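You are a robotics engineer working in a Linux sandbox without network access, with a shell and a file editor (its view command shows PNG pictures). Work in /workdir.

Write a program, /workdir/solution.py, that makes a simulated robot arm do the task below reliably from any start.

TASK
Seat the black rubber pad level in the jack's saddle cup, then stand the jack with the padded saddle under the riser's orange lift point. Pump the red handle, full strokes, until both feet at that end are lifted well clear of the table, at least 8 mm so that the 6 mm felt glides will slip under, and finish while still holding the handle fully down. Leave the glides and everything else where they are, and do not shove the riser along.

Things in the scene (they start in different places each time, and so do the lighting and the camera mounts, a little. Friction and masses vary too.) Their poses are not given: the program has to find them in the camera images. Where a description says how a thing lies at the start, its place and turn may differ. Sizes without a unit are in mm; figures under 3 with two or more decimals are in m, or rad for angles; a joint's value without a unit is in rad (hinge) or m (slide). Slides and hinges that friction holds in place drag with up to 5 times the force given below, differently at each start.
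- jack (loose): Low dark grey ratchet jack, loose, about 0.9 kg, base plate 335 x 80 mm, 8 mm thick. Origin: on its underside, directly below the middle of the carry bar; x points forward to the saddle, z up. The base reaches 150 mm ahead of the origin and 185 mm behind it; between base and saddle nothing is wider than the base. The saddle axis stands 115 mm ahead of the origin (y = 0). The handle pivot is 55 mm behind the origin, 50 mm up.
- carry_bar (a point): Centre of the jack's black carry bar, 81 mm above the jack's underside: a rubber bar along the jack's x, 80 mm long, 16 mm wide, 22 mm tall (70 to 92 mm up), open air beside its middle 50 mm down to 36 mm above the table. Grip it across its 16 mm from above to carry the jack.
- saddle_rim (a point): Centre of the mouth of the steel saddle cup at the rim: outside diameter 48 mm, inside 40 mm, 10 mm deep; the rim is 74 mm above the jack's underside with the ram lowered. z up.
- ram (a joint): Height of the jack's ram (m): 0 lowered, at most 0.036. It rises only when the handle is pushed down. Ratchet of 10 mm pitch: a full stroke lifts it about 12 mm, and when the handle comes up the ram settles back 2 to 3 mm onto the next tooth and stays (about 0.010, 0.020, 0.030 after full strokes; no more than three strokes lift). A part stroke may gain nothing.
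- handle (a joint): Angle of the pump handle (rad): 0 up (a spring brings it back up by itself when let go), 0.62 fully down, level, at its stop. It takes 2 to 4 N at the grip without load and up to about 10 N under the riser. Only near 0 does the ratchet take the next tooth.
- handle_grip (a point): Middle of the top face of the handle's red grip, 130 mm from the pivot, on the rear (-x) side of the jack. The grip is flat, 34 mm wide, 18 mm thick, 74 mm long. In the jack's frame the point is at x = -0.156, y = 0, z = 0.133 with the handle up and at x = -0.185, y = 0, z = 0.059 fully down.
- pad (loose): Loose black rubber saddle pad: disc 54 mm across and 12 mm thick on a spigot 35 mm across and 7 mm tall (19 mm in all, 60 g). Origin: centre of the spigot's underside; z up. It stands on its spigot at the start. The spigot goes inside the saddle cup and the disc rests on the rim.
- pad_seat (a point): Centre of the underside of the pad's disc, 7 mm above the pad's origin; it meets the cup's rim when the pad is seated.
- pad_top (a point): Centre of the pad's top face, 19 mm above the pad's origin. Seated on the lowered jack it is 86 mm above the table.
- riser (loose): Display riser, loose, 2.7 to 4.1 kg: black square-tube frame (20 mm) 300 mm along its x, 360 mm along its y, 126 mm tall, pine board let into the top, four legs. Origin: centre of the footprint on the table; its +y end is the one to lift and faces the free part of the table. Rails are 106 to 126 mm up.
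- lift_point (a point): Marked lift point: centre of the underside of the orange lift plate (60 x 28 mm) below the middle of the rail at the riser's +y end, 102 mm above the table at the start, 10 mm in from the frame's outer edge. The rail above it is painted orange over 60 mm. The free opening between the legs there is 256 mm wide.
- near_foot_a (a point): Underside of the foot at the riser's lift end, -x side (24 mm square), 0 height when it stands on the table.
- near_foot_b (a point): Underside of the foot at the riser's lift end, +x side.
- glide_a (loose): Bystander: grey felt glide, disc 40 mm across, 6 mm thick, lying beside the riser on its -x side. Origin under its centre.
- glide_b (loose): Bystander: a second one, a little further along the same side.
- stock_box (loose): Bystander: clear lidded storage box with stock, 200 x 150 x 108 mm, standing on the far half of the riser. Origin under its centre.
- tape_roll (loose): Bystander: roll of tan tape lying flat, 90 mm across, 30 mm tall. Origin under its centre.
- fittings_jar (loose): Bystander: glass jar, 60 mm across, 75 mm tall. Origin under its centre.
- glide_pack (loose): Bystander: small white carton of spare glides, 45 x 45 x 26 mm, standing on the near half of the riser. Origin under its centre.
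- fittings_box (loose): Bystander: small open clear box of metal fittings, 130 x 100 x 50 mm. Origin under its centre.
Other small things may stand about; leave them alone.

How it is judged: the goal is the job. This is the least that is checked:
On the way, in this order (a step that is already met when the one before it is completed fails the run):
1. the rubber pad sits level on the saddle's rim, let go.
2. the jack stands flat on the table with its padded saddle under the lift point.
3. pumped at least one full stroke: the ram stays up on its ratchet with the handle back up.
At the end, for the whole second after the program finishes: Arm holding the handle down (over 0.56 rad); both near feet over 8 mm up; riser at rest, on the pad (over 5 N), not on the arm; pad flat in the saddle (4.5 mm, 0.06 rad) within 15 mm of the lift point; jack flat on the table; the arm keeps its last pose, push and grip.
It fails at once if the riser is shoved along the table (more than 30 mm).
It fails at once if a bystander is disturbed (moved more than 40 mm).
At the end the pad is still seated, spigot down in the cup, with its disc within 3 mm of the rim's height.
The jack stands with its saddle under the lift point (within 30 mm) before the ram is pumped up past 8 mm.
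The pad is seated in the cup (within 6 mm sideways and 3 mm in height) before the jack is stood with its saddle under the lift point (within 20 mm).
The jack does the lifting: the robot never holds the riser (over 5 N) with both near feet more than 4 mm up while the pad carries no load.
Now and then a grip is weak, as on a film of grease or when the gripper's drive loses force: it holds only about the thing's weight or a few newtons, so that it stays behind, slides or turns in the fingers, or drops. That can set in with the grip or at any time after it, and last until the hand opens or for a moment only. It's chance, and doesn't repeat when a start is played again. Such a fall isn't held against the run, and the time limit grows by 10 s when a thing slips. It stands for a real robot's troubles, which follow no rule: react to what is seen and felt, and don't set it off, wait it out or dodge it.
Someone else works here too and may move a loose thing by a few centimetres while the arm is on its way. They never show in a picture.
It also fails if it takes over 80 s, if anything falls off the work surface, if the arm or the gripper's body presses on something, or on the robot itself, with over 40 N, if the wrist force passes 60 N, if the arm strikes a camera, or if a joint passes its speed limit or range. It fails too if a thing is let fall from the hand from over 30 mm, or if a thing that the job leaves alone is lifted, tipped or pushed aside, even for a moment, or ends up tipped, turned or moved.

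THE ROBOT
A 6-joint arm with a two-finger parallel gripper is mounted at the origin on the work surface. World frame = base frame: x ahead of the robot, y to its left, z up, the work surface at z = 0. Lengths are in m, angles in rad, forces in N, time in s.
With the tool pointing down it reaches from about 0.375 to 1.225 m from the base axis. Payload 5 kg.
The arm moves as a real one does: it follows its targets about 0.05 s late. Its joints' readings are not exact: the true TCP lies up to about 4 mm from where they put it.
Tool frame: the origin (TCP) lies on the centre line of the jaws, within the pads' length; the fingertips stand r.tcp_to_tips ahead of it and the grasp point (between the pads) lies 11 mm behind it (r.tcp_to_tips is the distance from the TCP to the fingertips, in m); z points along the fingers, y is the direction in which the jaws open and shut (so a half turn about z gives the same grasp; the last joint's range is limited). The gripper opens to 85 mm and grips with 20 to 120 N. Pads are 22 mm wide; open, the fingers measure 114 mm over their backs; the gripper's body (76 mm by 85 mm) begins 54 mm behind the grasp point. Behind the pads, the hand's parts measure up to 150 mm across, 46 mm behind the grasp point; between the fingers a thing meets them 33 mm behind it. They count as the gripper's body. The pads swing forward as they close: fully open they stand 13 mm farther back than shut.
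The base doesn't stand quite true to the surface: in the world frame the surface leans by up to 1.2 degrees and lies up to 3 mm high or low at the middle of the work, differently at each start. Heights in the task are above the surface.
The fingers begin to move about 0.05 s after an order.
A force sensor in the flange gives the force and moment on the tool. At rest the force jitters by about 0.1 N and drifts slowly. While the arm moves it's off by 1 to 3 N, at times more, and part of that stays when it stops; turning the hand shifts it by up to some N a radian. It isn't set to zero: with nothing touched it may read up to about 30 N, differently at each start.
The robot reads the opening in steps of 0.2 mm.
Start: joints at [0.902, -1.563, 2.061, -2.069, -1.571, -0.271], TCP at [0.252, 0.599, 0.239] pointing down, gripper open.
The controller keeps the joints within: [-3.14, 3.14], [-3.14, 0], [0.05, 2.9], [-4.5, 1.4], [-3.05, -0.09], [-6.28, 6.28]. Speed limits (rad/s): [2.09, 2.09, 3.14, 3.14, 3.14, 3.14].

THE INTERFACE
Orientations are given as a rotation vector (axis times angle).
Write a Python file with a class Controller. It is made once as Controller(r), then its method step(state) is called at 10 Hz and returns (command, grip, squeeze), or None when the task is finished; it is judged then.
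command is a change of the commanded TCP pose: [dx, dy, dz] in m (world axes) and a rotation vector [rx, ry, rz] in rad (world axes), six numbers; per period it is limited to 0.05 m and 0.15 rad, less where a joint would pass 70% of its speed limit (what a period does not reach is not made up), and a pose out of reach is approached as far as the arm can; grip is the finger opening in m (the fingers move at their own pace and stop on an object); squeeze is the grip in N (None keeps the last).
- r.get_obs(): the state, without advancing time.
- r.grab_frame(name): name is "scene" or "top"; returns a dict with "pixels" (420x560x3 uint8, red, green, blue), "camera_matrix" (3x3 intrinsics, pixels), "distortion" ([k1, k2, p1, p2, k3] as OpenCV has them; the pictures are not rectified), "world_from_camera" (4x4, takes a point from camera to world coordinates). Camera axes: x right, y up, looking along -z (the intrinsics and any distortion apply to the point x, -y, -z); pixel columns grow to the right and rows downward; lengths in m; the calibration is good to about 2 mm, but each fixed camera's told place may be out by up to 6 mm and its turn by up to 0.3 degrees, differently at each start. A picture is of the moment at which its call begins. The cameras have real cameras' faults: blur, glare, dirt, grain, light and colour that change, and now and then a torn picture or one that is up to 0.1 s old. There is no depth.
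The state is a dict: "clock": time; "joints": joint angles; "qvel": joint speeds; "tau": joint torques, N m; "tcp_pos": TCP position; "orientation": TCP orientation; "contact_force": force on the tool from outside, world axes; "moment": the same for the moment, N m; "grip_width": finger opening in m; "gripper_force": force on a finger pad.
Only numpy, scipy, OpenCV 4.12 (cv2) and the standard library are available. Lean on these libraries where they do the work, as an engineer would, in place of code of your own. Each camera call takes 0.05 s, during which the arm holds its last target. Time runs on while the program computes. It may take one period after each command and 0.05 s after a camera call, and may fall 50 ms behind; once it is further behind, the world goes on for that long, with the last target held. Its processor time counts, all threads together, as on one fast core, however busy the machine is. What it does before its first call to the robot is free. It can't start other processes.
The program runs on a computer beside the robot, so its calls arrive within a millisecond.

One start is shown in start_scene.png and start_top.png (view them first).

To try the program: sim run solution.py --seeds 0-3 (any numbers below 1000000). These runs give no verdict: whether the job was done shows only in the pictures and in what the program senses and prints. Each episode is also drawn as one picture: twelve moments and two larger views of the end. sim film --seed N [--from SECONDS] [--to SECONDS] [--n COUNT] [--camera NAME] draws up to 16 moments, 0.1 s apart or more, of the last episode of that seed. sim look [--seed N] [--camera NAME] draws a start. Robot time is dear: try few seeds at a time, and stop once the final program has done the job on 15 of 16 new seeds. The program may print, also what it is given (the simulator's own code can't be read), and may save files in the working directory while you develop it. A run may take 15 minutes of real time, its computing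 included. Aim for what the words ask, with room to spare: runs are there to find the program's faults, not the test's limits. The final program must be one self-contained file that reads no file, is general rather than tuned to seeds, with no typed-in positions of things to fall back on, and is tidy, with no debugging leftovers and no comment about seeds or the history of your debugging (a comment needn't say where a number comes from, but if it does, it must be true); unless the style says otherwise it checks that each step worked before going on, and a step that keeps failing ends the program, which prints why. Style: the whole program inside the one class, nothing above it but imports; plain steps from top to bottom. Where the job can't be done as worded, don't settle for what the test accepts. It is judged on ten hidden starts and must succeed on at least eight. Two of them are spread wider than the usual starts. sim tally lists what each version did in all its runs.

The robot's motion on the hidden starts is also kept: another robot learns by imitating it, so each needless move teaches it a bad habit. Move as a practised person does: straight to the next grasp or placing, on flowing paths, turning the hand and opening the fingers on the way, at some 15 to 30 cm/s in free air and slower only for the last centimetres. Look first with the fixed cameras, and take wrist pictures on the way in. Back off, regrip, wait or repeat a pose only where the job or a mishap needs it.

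View /workdir/start_scene.png

View /workdir/start_top.png

```bash
cd /workdir; ls -la; sim --help; sim run --help; sim look --help; sim film --help; nproc; python3 -c "import cv2,scipy,numpy;print(cv2.__version__,scipy.__version__,numpy.__version__)"; python3 -c "import matplotlib"
```

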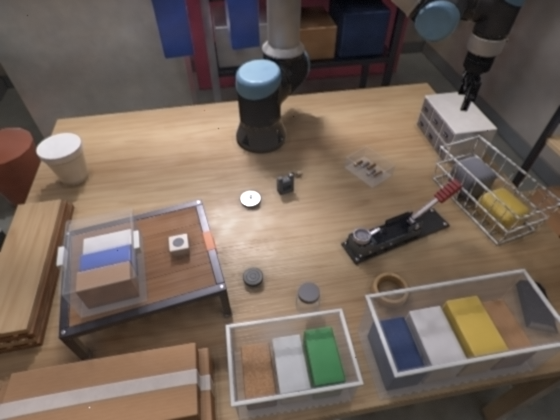

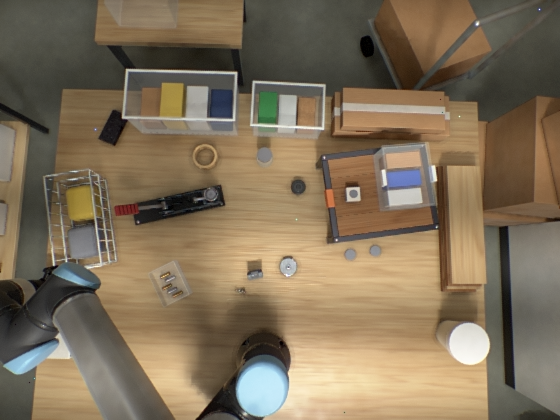

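```text
total 564
drwxr-xr-x  3 agent agent   4096 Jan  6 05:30 .
drwxr-xr-x 23 root  root    4096 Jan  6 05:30 ..
drwxr-xr-x  2 agent agent   4096 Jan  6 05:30 pics
-rw-r--r--  1 agent agent 262026 Jan  1  1970 start_scene.png
-rw-r--r--  1 agent agent 301465 Jan  1  1970 start_top.png
usage: sim [-h] {run,look,film,tally} ...

positional arguments:
  {run,look,film,tally}

options:
  -h, --help            show this help message and exit
usage: sim run [-h] [--seeds SEEDS] [--film] program

positional arguments:
  program

options:
  -h, --help     show this help message and exit
  --seeds SEEDS
  --film
usage: sim look [-h] [--seed SEED] [--camera CAMERA]

options:
  -h, --help       show this help message and exit
  --seed SEED
  --camera CAMERA
usage: sim film [-h] [--seed SEED] [--from START] [--to STOP] [--n N]
                [--camera CAMERA]

options:
  -h, --help       show this help message and exit
  --seed SEED
  --from START
  --to STOP
  --n N
  --camera CAMERA
4
4.12.0 1.16.1 2.3.5
Traceback (most recent call last):
  File "<string>", line 1, in <module>
    import matplotlib
ModuleNotFoundError: No module named 'matplotlib'
```

```bash
cd /workdir; mkdir -p data; cat > grab.py <<'E'
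import numpy as np, pickle, time, os
class Controller:
    def __init__(s,r):
        s.r=r
        print([a for a in dir(r) if not a.startswith('_')], r.tcp_to_tips)
        fr={n:[r.grab_frame(n) for _ in range(4)] for n in ('top','scene')}
        o=r.get_obs()
        k=len(os.listdir('data'))
        np.set_printoptions(precision=4,suppress=True)
        print(o)
        for n in fr: print({a:b for a,b in fr[n][0].items() if a!='pixels'})
        pickle.dump((fr,o),open('data/g%d.pkl'%k,'wb'))
    def step(s,st): return None
E
time sim run grab.py --seeds 0-1; ls data pics; sim tally
```

```text
seed 0: ran (1.7 s)
  peaks (forces smoothed over 0.04 s; joint_speed as a share of its limit): {'wrist_N': 0.03, 'joint_speed': 0.0}
  printed:
    ['Unreachable', 'get_obs', 'grab_frame', 'tcp_to_tips'] 0.008
    {'clock': 0.4, 'joints': array([ 0.902 , -1.5633,  2.0612, -2.0688, -1.5708, -0.271 ]), 'qvel': array([ 0.0012, -0.0003,  0.0004, -0.    ,  0.0019, -0.0011]), 'tau': array([ -0.0379, -42.7631, -41.1742,  -4.0929,  -0.0131,  -0.0007]), 'tcp_pos': array([0.2518, 0.5993, 0.2393]), 'orientation': array([-2.6166, -1.7387, -0.0002]), 'contact_force': array([  6.5714,  12.2213, -20.0797]), 'moment': array([ 0.2784, -0.3712, -0.1183]), 'gripper_force': 0.0, 'grip_width': 0.08548499999999999}
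    {'camera_matrix': array([[344.4525,   0.    , 272.1237],
           [  0.    , 343.56  , 211.4688],
           [  0.    ,   0.    ,   1.    ]]), 'distortion': array([-0.0514,  0.0538, -0.0002,  0.0007, -0.0175]), 'world_from_camera': array([[-0.0073,  0.9953, -0.0965,  0.4008],
           [-0.9999, -0.0082, -0.0083, -0.0367],
           [-0.009 ,  0.0964,  0.9953,  1.2402],
           [ 0.    ,  0.    ,  0.    ,  1.    ]])}
    {'camera_matrix': array([[381.5233,   0.    , 279.5   ],
           [  0.    , 381.5233, 209.5   ],
           [  0.    ,   0.    ,   1.    ]]), 'distortion': array([-0.05,  0.06,  0.  ,  0.  ,  0.  ]), 'world_from_camera': array([[ 0.1803, -0.758 ,  0.6268,  1.1452],
           [ 0.9835,  0.1287, -0.1273, -0.1434],
           [ 0.0158,  0.6394,  0.7687,  0.8938],
           [ 0.    ,  0.    ,  0.    ,  1.    ]])}
seed 1: ran (1.7 s)
  peaks (forces smoothed over 0.04 s; joint_speed as a share of its limit): {'wrist_N': 0.03, 'joint_speed': 0.0}
  printed:
    ['Unreachable', 'get_obs', 'grab_frame', 'tcp_to_tips'] 0.008
    {'clock': 0.4, 'joints': array([ 0.902 , -1.5633,  2.0612, -2.0688, -1.5708, -0.271 ]), 'qvel': array([-0.0014,  0.0006, -0.0002, -0.0007, -0.0008,  0.0002]), 'tau': array([ -0.9071, -41.2924, -41.6066,  -4.1348,  -0.021 ,   0.0071]), 'tcp_pos': array([0.2518, 0.5993, 0.2393]), 'orientation': array([-2.6166, -1.7387, -0.0002]), 'contact_force': array([  2.0168, -11.6978,  -5.3132]), 'moment': array([-0.1275,  0.0529, -0.147 ]), 'gripper_force': 0.0, 'grip_width': 0.08548499999999999}
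    {'camera_matrix': array([[344.4525,   0.    , 272.1237],
           [  0.    , 343.56  , 211.4688],
           [  0.    ,   0.    ,   1.    ]]), 'distortion': array([-0.0514,  0.0538, -0.0002,  0.0007, -0.0175]), 'world_from_camera': array([[-0.0201,  0.9958, -0.0898,  0.4037],
           [-0.9998, -0.0202,  0.0004, -0.0109],
           [-0.0014,  0.0898,  0.996 ,  1.2604],
           [ 0.    ,  0.    ,  0.    ,  1.    ]])}
    {'camera_matrix': array([[381.5233,   0.    , 279.5   ],
           [  0.    , 381.5233, 209.5   ],
           [  0.    ,   0.    ,   1.    ]]), 'distortion': array([-0.05,  0.06,  0.  ,  0.  ,  0.  ]), 'world_from_camera': array([[ 0.2218, -0.7249,  0.6521,  1.1617],
           [ 0.9751,  0.1632, -0.1503, -0.1539],
           [ 0.0025,  0.6692,  0.743 ,  0.8436],
           [ 0.    ,  0.    ,  0.    ,  1.    ]])}
2 run
data:
g0.pkl
g1.pkl

pics:
version 1, grab.py: 2 runs, on seeds 0-1; peak wrist force 0 N, highest fall 0 mm, largest shift of a thing to be left alone 0 mm
The program as it stands hasn't run.

real	0m7.923s
user	0m0.034s
sys	0m0.001s
```

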